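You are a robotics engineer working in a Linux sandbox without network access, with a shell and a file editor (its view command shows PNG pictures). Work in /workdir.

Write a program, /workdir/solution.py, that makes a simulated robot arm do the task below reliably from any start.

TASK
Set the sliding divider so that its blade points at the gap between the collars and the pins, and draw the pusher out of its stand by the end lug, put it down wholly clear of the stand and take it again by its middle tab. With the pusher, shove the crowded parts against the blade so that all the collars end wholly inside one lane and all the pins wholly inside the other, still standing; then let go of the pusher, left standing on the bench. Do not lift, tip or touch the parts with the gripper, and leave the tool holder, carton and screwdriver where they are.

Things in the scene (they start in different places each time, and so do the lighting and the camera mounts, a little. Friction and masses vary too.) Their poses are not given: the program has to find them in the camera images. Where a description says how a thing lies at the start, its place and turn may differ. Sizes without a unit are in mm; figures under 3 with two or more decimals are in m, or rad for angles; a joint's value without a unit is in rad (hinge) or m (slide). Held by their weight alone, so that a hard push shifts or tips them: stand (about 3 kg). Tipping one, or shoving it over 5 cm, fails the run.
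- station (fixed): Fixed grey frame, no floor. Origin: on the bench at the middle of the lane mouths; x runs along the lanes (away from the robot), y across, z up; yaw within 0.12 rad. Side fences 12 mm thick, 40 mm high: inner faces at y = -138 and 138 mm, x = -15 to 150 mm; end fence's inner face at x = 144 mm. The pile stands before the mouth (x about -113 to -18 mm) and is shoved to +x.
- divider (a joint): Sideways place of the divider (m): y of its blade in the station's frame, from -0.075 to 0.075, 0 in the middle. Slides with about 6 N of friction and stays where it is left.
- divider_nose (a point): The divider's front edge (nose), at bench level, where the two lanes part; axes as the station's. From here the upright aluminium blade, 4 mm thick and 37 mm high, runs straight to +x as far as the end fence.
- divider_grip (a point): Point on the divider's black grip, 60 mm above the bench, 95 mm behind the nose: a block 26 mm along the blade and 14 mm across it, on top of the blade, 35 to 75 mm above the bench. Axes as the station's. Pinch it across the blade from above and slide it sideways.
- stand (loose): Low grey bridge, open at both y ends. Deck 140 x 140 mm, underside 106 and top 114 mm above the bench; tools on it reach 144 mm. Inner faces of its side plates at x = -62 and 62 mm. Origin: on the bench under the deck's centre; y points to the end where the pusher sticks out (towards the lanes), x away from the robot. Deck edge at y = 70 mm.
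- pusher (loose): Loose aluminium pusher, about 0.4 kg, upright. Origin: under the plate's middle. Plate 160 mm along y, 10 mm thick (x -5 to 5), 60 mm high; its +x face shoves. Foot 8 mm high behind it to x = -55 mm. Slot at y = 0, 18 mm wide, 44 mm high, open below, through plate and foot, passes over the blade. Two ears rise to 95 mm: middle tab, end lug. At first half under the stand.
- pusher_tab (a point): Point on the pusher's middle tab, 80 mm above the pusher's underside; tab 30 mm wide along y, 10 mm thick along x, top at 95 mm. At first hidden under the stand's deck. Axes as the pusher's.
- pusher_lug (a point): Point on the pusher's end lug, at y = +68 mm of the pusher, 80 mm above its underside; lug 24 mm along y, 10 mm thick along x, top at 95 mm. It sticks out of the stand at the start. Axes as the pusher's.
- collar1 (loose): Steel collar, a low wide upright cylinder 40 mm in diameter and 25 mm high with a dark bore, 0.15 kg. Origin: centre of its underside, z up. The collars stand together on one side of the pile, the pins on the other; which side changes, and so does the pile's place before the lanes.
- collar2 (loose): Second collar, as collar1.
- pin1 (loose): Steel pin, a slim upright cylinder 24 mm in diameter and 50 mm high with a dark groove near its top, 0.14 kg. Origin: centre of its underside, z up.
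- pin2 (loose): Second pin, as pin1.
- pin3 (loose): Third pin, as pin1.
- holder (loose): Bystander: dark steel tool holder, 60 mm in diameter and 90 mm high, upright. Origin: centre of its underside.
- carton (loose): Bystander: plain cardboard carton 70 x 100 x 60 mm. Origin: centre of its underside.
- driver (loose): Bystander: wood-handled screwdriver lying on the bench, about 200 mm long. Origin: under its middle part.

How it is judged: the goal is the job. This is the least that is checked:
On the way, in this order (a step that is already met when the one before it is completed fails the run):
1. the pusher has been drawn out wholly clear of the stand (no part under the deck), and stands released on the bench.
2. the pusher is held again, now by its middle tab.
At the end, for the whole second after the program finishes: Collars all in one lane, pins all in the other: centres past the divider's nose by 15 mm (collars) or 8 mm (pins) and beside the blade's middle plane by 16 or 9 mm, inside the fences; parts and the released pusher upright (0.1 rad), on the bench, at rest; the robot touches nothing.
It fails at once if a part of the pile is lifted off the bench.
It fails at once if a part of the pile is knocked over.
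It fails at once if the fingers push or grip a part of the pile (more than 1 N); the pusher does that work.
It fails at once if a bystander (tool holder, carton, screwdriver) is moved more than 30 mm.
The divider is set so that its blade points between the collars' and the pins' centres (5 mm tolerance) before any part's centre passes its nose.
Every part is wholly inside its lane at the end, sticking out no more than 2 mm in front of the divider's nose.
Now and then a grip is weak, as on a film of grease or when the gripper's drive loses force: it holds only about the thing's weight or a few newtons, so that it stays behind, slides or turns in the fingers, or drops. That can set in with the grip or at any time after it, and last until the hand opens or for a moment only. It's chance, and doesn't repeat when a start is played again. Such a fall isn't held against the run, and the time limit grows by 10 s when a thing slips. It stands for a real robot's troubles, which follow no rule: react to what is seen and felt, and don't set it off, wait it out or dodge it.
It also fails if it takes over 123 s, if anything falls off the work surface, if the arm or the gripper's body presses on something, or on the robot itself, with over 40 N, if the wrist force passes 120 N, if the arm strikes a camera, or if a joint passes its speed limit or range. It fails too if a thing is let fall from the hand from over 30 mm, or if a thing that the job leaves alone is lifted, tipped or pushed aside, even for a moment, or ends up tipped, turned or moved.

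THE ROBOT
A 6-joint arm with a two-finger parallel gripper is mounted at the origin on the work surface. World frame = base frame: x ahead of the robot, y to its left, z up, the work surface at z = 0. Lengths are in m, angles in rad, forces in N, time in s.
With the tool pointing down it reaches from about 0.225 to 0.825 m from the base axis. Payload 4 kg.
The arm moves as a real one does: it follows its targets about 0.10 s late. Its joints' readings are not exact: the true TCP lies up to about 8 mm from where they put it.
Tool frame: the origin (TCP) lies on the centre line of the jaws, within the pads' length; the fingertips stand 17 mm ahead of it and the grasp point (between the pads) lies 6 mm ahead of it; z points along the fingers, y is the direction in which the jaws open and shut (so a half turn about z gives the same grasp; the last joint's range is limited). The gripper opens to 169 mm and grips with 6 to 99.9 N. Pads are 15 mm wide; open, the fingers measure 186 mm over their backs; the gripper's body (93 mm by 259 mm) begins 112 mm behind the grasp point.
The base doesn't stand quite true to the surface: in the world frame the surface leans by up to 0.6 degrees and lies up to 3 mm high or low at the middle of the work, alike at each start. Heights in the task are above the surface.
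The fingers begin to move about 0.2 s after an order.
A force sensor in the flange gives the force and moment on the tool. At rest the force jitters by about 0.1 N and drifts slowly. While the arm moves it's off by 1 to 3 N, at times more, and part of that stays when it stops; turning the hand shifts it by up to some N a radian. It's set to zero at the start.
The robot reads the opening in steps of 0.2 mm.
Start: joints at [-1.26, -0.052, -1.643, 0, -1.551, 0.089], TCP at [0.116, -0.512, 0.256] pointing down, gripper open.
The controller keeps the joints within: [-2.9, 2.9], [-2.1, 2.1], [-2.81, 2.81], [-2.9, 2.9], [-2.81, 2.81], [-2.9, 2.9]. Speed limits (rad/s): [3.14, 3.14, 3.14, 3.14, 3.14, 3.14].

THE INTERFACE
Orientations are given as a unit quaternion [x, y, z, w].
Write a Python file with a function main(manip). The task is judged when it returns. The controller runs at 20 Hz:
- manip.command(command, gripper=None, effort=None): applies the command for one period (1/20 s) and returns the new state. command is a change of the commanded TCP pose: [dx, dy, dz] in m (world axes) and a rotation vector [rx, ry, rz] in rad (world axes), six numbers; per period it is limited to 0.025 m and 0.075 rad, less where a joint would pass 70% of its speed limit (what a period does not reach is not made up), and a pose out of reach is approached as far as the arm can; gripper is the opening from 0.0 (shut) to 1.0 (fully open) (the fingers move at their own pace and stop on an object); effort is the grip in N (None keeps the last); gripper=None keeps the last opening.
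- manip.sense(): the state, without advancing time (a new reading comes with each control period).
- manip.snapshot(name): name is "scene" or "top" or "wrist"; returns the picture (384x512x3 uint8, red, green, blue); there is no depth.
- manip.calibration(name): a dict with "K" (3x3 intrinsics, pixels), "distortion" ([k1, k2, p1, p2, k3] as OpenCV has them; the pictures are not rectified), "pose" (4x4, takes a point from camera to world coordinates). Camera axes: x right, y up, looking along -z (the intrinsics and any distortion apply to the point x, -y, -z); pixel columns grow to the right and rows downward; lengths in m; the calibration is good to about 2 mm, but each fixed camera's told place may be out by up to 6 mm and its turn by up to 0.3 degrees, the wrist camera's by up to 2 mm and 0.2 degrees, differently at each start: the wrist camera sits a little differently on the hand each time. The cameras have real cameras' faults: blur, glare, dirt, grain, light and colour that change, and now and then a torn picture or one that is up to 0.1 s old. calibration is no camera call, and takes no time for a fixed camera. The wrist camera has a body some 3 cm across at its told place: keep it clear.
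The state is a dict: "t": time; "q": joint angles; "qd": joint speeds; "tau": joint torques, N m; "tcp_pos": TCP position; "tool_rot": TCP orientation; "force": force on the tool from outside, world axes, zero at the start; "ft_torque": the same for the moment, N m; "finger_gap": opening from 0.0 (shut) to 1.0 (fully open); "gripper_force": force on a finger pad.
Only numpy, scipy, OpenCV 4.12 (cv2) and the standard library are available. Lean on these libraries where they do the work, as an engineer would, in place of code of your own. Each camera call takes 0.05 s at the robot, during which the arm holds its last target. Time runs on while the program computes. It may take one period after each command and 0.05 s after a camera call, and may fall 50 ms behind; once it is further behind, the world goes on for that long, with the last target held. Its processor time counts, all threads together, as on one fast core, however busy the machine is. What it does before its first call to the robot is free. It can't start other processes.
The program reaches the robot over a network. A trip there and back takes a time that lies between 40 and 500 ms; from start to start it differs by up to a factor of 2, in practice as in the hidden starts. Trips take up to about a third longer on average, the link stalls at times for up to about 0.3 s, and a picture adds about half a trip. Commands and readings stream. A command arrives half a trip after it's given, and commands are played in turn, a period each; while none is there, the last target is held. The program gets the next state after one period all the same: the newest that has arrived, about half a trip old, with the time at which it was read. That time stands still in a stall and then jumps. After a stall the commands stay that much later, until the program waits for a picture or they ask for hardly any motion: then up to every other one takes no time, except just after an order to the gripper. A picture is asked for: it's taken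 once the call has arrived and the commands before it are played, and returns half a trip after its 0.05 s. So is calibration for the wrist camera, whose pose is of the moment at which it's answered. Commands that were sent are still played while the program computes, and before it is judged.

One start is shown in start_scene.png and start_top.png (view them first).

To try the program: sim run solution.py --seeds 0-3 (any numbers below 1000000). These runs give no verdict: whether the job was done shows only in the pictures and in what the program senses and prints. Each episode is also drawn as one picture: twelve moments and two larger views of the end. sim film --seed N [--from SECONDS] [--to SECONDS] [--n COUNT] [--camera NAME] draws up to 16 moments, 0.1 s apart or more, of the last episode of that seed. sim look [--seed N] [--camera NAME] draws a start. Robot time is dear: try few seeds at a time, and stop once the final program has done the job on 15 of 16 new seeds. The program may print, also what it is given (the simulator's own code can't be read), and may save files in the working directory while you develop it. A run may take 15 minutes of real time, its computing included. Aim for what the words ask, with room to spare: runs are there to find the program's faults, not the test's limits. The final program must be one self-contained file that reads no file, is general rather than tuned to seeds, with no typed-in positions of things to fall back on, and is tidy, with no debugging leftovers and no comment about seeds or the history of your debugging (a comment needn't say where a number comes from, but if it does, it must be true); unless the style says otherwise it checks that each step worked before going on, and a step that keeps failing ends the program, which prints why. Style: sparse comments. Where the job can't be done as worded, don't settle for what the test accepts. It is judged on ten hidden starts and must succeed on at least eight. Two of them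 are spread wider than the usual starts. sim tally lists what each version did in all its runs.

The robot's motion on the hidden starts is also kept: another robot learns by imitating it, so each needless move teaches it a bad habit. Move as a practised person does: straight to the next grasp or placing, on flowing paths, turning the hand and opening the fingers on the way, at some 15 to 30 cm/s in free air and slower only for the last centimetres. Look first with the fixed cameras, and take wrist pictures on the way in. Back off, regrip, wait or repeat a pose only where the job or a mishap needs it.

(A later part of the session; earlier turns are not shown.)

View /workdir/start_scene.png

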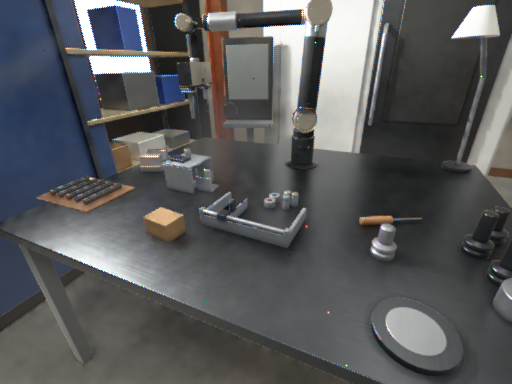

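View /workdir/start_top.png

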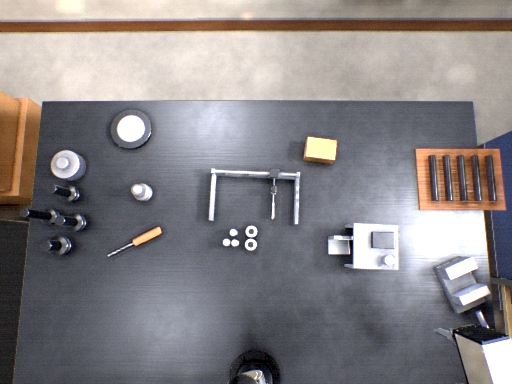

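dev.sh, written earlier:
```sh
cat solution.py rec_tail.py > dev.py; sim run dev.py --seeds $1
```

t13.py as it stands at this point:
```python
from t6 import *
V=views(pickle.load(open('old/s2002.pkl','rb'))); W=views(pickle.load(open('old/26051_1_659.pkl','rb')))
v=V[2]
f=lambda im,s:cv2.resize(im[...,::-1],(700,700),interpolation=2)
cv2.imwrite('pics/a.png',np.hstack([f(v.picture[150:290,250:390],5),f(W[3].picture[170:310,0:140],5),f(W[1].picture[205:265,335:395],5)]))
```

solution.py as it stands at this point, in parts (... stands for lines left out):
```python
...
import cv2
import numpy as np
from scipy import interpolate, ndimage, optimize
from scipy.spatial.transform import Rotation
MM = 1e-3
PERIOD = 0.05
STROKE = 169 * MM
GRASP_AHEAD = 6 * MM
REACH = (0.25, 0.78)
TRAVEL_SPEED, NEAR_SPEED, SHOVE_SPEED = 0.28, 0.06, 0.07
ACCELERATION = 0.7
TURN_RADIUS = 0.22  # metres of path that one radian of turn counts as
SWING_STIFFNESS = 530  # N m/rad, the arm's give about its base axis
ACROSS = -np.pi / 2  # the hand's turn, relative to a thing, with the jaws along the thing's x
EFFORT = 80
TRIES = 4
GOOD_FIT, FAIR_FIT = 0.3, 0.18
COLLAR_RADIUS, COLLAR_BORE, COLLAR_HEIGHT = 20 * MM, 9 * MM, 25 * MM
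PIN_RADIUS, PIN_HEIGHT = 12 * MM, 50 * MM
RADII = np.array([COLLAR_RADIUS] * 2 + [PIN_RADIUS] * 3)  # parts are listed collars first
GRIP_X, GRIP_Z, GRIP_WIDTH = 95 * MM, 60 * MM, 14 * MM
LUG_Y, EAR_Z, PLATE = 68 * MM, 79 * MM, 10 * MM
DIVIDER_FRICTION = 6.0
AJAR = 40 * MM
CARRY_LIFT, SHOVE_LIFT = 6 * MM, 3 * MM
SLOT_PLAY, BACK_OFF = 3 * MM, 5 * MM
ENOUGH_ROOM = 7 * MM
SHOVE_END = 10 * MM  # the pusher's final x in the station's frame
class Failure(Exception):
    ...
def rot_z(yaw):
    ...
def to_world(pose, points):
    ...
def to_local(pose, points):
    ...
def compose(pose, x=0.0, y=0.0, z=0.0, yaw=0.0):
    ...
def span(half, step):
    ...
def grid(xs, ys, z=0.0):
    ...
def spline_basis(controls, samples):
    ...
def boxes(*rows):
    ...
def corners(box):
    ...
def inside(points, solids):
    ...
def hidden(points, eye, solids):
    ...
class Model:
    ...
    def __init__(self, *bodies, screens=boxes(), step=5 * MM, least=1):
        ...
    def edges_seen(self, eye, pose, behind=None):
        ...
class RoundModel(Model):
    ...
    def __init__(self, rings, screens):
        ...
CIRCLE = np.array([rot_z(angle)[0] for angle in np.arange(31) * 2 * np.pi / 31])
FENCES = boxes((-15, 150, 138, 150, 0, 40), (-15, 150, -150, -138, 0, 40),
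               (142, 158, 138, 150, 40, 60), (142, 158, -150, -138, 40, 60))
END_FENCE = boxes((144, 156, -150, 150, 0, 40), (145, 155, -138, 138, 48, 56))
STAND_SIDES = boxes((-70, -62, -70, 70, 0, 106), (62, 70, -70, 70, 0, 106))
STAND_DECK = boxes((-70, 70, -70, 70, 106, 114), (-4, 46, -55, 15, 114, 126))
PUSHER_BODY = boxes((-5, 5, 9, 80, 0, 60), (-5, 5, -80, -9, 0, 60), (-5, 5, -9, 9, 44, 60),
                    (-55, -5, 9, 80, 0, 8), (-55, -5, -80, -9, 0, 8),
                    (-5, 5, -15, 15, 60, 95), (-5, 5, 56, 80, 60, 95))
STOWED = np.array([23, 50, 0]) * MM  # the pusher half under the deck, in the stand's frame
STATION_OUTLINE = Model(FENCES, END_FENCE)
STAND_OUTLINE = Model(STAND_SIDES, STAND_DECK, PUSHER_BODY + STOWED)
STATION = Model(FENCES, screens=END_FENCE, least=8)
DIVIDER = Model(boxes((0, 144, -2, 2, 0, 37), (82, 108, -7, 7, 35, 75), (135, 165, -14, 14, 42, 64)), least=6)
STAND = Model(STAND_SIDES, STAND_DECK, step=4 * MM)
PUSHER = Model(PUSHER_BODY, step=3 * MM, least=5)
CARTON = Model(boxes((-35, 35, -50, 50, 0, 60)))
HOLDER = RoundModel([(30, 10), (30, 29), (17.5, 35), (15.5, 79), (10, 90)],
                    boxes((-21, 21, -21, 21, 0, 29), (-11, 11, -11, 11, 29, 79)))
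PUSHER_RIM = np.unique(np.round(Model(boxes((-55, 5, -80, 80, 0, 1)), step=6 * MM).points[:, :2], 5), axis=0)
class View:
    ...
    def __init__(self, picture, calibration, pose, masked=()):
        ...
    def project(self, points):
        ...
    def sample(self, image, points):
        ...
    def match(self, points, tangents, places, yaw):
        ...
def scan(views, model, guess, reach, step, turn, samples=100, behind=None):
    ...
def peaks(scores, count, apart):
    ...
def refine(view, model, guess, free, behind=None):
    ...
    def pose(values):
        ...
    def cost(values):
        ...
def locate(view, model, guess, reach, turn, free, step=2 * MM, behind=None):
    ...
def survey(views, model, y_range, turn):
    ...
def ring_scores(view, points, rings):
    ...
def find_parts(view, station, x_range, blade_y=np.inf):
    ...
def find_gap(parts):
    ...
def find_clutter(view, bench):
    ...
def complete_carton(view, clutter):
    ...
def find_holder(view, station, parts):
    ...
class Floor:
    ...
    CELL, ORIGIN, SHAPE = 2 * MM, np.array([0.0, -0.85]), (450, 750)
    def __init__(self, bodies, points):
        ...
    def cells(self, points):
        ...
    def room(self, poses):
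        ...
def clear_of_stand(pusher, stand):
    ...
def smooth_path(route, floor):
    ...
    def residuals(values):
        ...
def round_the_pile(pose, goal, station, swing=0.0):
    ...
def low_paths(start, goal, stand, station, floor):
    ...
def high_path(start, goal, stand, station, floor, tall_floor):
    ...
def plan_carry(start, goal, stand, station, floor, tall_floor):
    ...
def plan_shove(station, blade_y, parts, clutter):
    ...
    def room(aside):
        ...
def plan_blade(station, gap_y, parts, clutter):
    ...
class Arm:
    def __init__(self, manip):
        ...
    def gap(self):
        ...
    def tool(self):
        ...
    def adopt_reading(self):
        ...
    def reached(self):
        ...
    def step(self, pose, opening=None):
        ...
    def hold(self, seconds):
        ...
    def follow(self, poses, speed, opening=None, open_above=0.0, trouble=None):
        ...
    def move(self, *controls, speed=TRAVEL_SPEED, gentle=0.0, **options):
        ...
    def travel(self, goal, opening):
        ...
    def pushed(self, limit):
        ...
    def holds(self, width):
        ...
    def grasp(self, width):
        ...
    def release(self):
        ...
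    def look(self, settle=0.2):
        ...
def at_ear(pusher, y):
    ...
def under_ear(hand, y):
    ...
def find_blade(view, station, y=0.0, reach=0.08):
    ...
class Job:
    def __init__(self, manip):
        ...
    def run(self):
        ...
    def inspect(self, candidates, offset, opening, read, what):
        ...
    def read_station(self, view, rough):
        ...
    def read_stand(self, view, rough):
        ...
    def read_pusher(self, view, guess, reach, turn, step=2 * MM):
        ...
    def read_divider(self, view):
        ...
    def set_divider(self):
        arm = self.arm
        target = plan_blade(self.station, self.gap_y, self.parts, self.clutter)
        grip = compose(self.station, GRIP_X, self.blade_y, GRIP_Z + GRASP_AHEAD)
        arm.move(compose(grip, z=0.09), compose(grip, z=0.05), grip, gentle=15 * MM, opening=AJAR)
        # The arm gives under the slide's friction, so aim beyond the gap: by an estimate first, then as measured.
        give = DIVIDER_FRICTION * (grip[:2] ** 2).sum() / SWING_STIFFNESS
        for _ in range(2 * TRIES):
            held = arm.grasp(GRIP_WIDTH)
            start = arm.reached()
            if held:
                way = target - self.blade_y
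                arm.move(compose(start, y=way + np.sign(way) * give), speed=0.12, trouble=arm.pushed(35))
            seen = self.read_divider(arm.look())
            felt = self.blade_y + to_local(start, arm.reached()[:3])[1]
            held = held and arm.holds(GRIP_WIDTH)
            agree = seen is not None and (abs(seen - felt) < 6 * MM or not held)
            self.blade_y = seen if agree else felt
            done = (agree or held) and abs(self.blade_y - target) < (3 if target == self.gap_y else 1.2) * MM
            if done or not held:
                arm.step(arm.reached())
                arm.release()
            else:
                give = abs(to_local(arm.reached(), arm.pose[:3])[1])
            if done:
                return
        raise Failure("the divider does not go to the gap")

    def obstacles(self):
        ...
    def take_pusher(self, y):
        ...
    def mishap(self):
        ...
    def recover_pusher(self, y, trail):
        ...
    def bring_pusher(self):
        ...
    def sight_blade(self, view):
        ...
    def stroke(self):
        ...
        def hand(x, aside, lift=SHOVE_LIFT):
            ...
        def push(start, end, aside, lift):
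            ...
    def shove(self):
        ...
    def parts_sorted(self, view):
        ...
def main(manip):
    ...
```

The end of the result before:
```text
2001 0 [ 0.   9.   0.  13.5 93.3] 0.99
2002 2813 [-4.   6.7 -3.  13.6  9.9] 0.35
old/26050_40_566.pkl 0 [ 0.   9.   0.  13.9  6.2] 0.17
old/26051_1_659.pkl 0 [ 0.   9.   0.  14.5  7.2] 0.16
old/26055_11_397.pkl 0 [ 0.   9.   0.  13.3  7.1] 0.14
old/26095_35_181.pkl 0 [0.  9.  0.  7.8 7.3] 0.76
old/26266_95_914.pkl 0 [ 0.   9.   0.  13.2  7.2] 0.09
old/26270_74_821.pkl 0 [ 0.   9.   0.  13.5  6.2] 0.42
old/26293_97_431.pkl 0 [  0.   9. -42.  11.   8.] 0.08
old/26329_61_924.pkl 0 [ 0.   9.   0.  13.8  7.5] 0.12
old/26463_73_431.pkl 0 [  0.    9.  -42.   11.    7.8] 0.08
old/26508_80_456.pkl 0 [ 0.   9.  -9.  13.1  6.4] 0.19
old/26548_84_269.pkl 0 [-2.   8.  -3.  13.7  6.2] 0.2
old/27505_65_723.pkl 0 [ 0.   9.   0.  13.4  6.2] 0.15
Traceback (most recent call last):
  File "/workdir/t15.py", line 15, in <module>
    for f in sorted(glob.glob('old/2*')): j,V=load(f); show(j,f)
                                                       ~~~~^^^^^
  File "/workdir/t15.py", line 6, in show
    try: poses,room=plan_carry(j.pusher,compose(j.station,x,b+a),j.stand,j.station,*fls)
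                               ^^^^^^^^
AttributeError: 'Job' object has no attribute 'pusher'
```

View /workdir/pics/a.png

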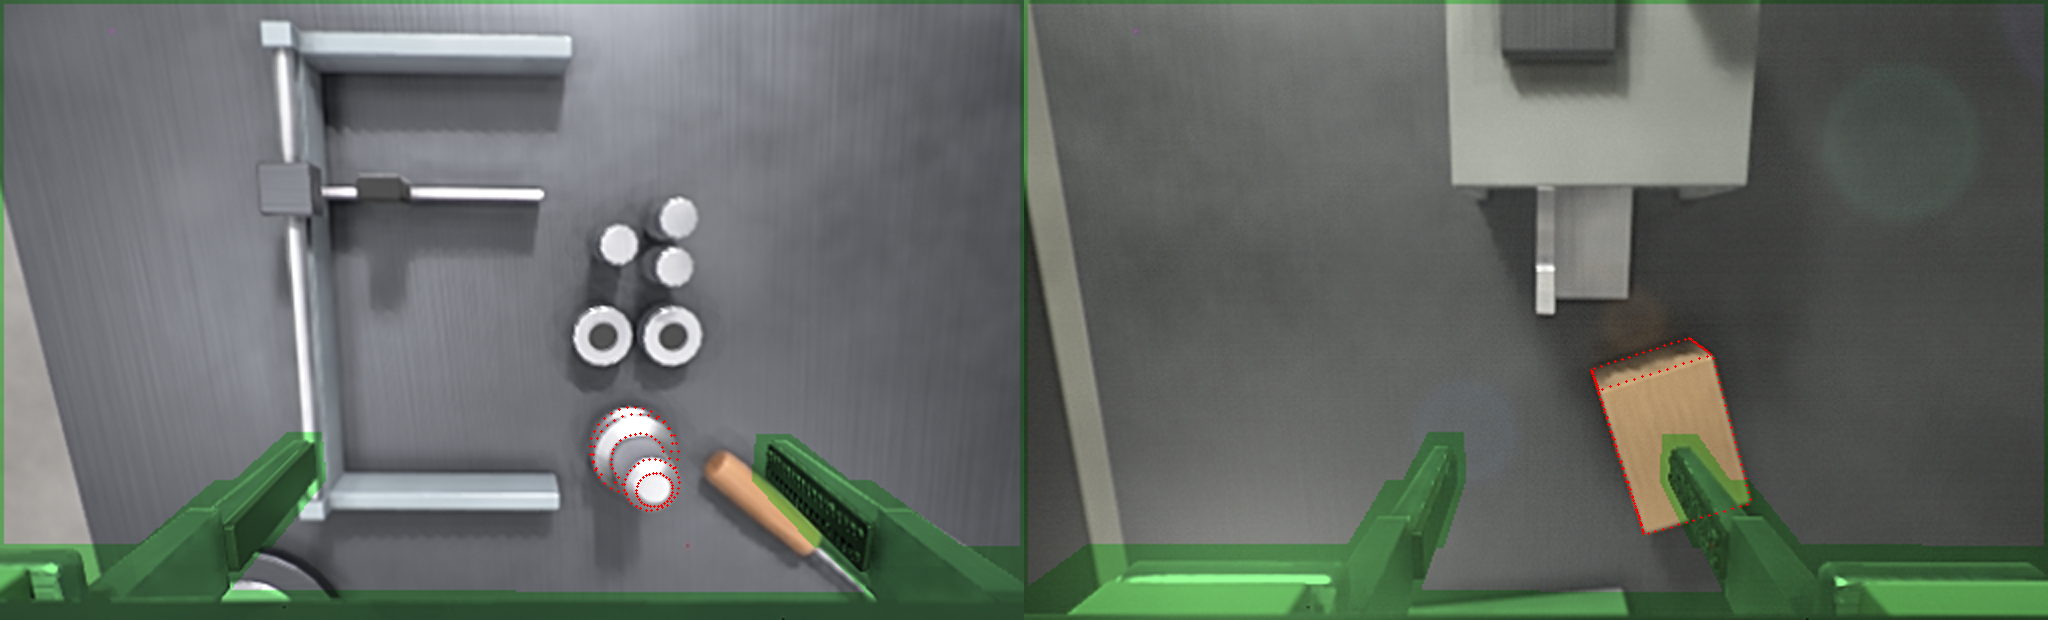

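```bash
cd /workdir; python3 - <<'E'
s=open('solution.py').read()
def rep(a,b):
    global s
    assert s.count(a)==1,a
    s=s.replace(a,b)
rep("< (3 if target == self.gap_y else 1.2) * MM","< tolerance")
rep('''        grip = compose(self.station, GRIP_X''','''        tolerance = 3 * MM if target == self.gap_y else 1.5 * MM
        grip = compose(self.station, GRIP_X''')
open('solution.py','w').write(s)
E
sim run solution.py --seeds 2001-2002; sim tally | tail -1; sim film --seed 2001 --from 16 --to 24 --n 12 --camera scene
```

```text
seed 2001: ran (30.02 s, 1.73 s of it while the program computed)
  peaks (forces smoothed over 0.04 s; joint_speed as a share of its limit): {'wrist_N': 12.15, 'joint_speed': 0.44}
  printed:
    Done: the collars and the pins stand in separate lanes.
seed 2002: ran (28.02 s, 1.15 s of it while the program computed)
  peaks (forces smoothed over 0.04 s; joint_speed as a share of its limit): {'wrist_N': 12.53, 'joint_speed': 0.43}
  printed:
    Done: the collars and the pins stand in separate lanes.
seed 2001 drawn, picture: /workdir/pics/film_50_2001.png
seed 2002 drawn, picture: /workdir/pics/film_50_2002.png
2 run
version 17, solution.py as it stands: 2 runs, on seeds 2001-2002; peak wrist force 12 N, highest fall 0 mm, largest shift of a thing to be left alone 0 mm
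picture: /workdir/pics/part_2_2001.png
```

View /workdir/pics/part_2_2001.png

View /workdir/pics/film_50_2002.png

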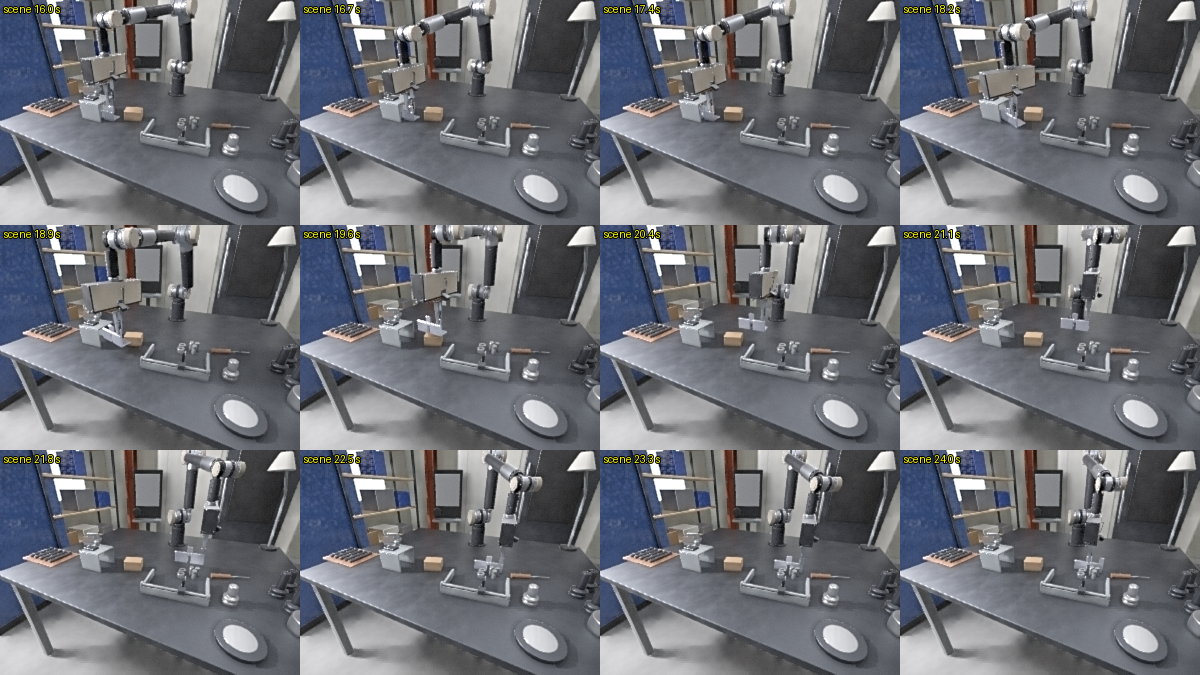

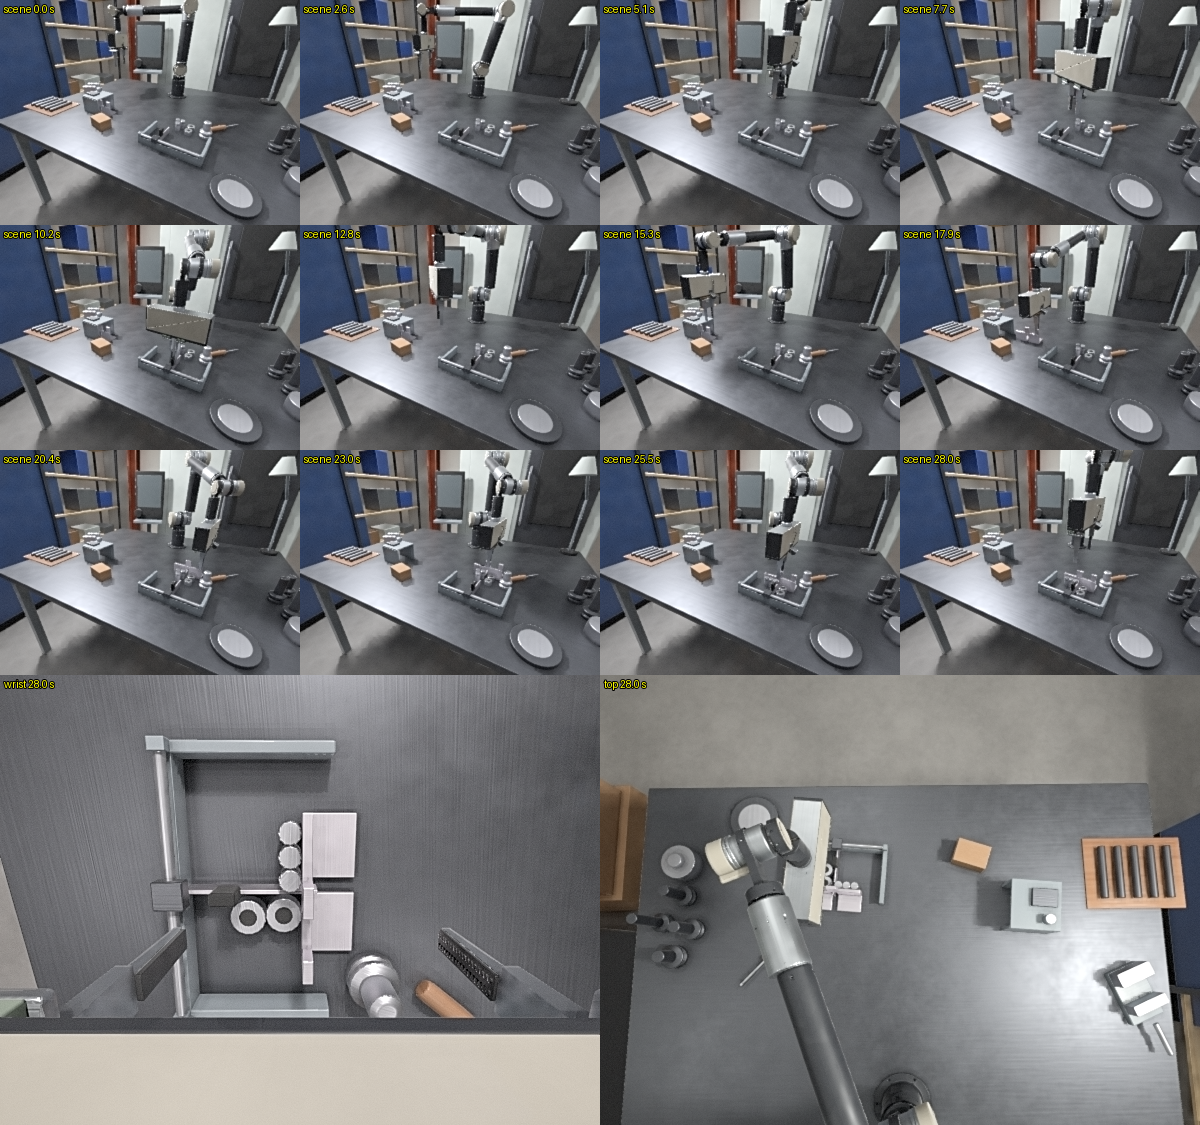

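```bash
cd /workdir; sim run solution.py --seeds 3000-3007 | grep -v -e printed -e drawn | sed 's/peaks (.*limit)://' | paste -s | sed 's/seed /\nseed /g'; sim tally | tail -1
```

```text

seed 3000: ran (31.46 s, 1.02 s of it while the program computed)	   {'wrist_N': 12.16, 'joint_speed': 0.44}	    At 15.2 s the hold on the pusher went wrong (gap 10.0 mm, grip 13 N); taking it again.	    At 23.1 s the hold on the pusher went wrong (gap 10.0 mm, grip 19 N); taking it again.	    Done: the collars and the pins stand in separate lanes.	
seed 3001: ran (27.72 s, 0.92 s of it while the program computed)	   {'wrist_N': 12.09, 'joint_speed': 0.44}	    Done: the collars and the pins stand in separate lanes.	
seed 3002: ran (24.97 s, 0.97 s of it while the program computed)	   {'wrist_N': 11.22, 'joint_speed': 0.43}	    Done: the collars and the pins stand in separate lanes.	
seed 3003: ran (26.66 s, 0.97 s of it while the program computed)	   {'wrist_N': 12.81, 'joint_speed': 0.44}	    Done: the collars and the pins stand in separate lanes.	
seed 3004: ran (29.28 s, 0.97 s of it while the program computed)	   {'wrist_N': 13.33, 'joint_speed': 0.42}	    Done: the collars and the pins stand in separate lanes.	
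seed 3005: ran (25.17 s, 1.02 s of it while the program computed)	   {'wrist_N': 10.87, 'joint_speed': 0.44}	    Done: the collars and the pins stand in separate lanes.	
seed 3006: ran (26.87 s, 0.9 s of it while the program computed)	   {'wrist_N': 10.19, 'joint_speed': 0.44}	    Done: the collars and the pins stand in separate lanes.	
seed 3007: ran (26.92 s, 1.23 s of it while the program computed)	   {'wrist_N': 12.38, 'joint_speed': 0.44}	    Done: the collars and the pins stand in separate lanes.	8 run
version 17, solution.py as it stands: 10 runs, on seeds 2001-2002,3000-3007; peak wrist force 13 N, highest fall 0 mm, largest shift of a thing to be left alone 0 mm
```

```bash
cd /workdir; sim run solution.py --seeds 3008-3015 | grep -v -e printed -e drawn | sed 's/peaks (.*limit)://' | paste -s | sed 's/seed /\nseed /g'; sim tally | tail -1; python3 -c "
import cv2,glob,numpy as np
l=[]
for s in range(3000,3016):
    im=cv2.imread(glob.glob(f'pics/film_*_{s}.png')[0])[700:1030,100:500].copy(); l.append(cv2.putText(im,str(s),(300,25),0,.7,(0,0,255),2))
cv2.imwrite('pics/a.png',np.vstack([np.hstack(l[i:i+4]) for i in range(0,16,4)]))"
```

View /workdir/pics/a.png

```text

seed 3008: ran (26.27 s, 1.0 s of it while the program computed)	   {'wrist_N': 10.17, 'joint_speed': 0.44}	    Done: the collars and the pins stand in separate lanes.	
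seed 3009: ran (28.8 s, 0.91 s of it while the program computed)	   {'wrist_N': 11.58, 'joint_speed': 0.43}	    At 21.2 s the hold on the pusher went wrong (gap 10.0 mm, grip 27 N); taking it again.	    Done: the collars and the pins stand in separate lanes.	
seed 3010: ran (26.81 s, 0.89 s of it while the program computed)	   {'wrist_N': 9.92, 'joint_speed': 0.41}	    Done: the collars and the pins stand in separate lanes.	
seed 3011: ran (26.71 s, 0.82 s of it while the program computed)	   {'wrist_N': 9.91, 'joint_speed': 0.44}	    Done: the collars and the pins stand in separate lanes.	
seed 3012: ran (25.31 s, 0.86 s of it while the program computed)	   {'wrist_N': 9.91, 'joint_speed': 0.44}	    Done: the collars and the pins stand in separate lanes.	
seed 3013: ran (26.61 s, 0.88 s of it while the program computed)	   {'wrist_N': 12.54, 'joint_speed': 0.43}	    Done: the collars and the pins stand in separate lanes.	
seed 3014: ran (25.85 s, 0.66 s of it while the program computed)	   {'wrist_N': 10.13, 'joint_speed': 0.44}	    Done: the collars and the pins stand in separate lanes.	
seed 3015: ran (26.12 s, 0.85 s of it while the program computed)	   {'wrist_N': 11.57, 'joint_speed': 0.43}	    Done: the collars and the pins stand in separate lanes.	8 run
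version 17, solution.py as it stands: 18 runs, on seeds 2001-2002,3000-3015; peak wrist force 13 N, highest fall 0 mm, largest shift of a thing to be left alone 0 mm
```

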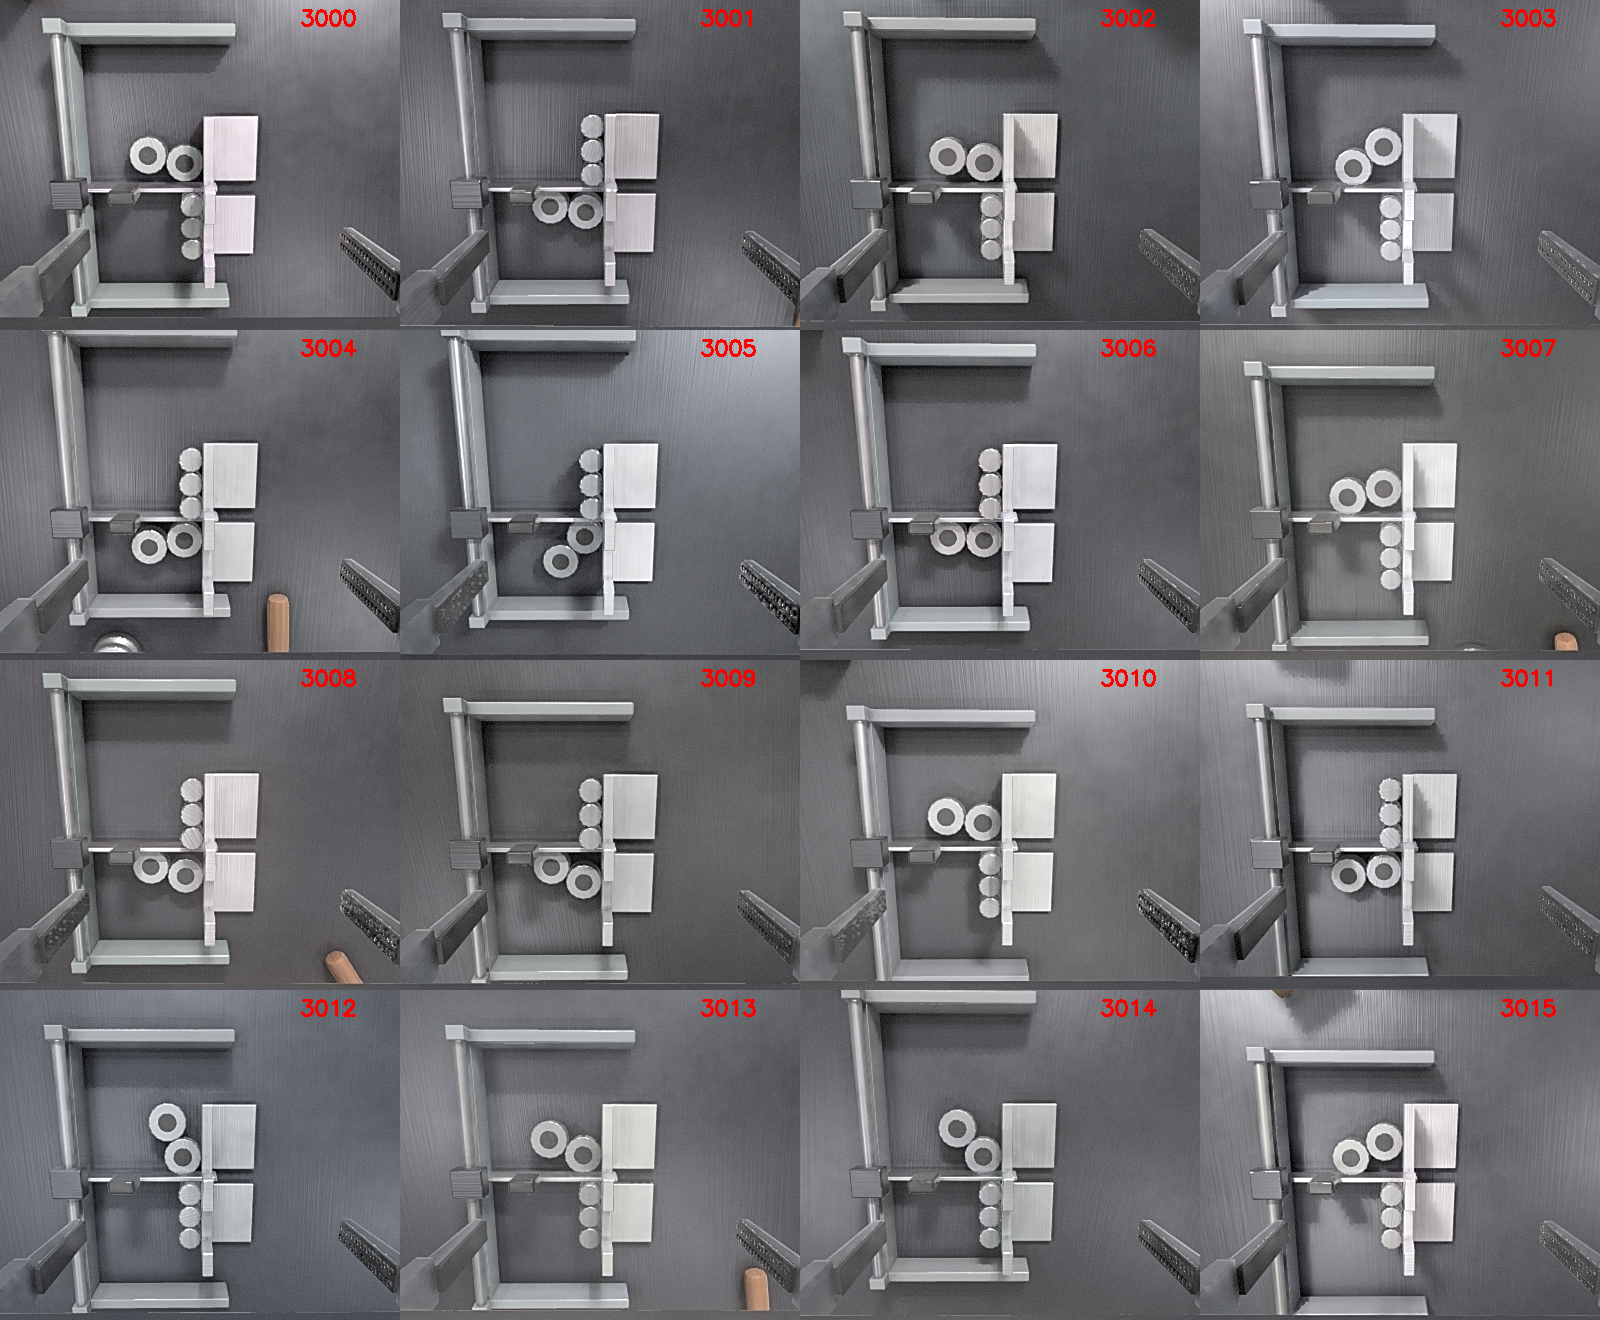

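```bash
cd /workdir; grep -n -i -E 'dbg|seed|open\(|pickle|print\(' solution.py; wc -l solution.py; mkdir -p dev; mv t*.py v*.py dev.py dev2.py dev.sh *_tail.py extra.py halt.py log.py show.py probe.py solution_dbg.py o1 o2 o3 surv.pkl old runs lk data dev/; rm -rf __pycache__; ls; sim tally | tail -1
```

```text
702:        print(f"At {arm.state['t']:.1f} s the hold on the pusher went wrong "
809:        print("Done: the collars and the pins stand in separate lanes.")
811:        print(f"Stopped: {failure}.")
811 solution.py
dev
pics
solution.py
start_scene.png
start_top.png
version 17, solution.py as it stands: 18 runs, on seeds 2001-2002,3000-3015; peak wrist force 13 N, highest fall 0 mm, largest shift of a thing to be left alone 0 mm
```

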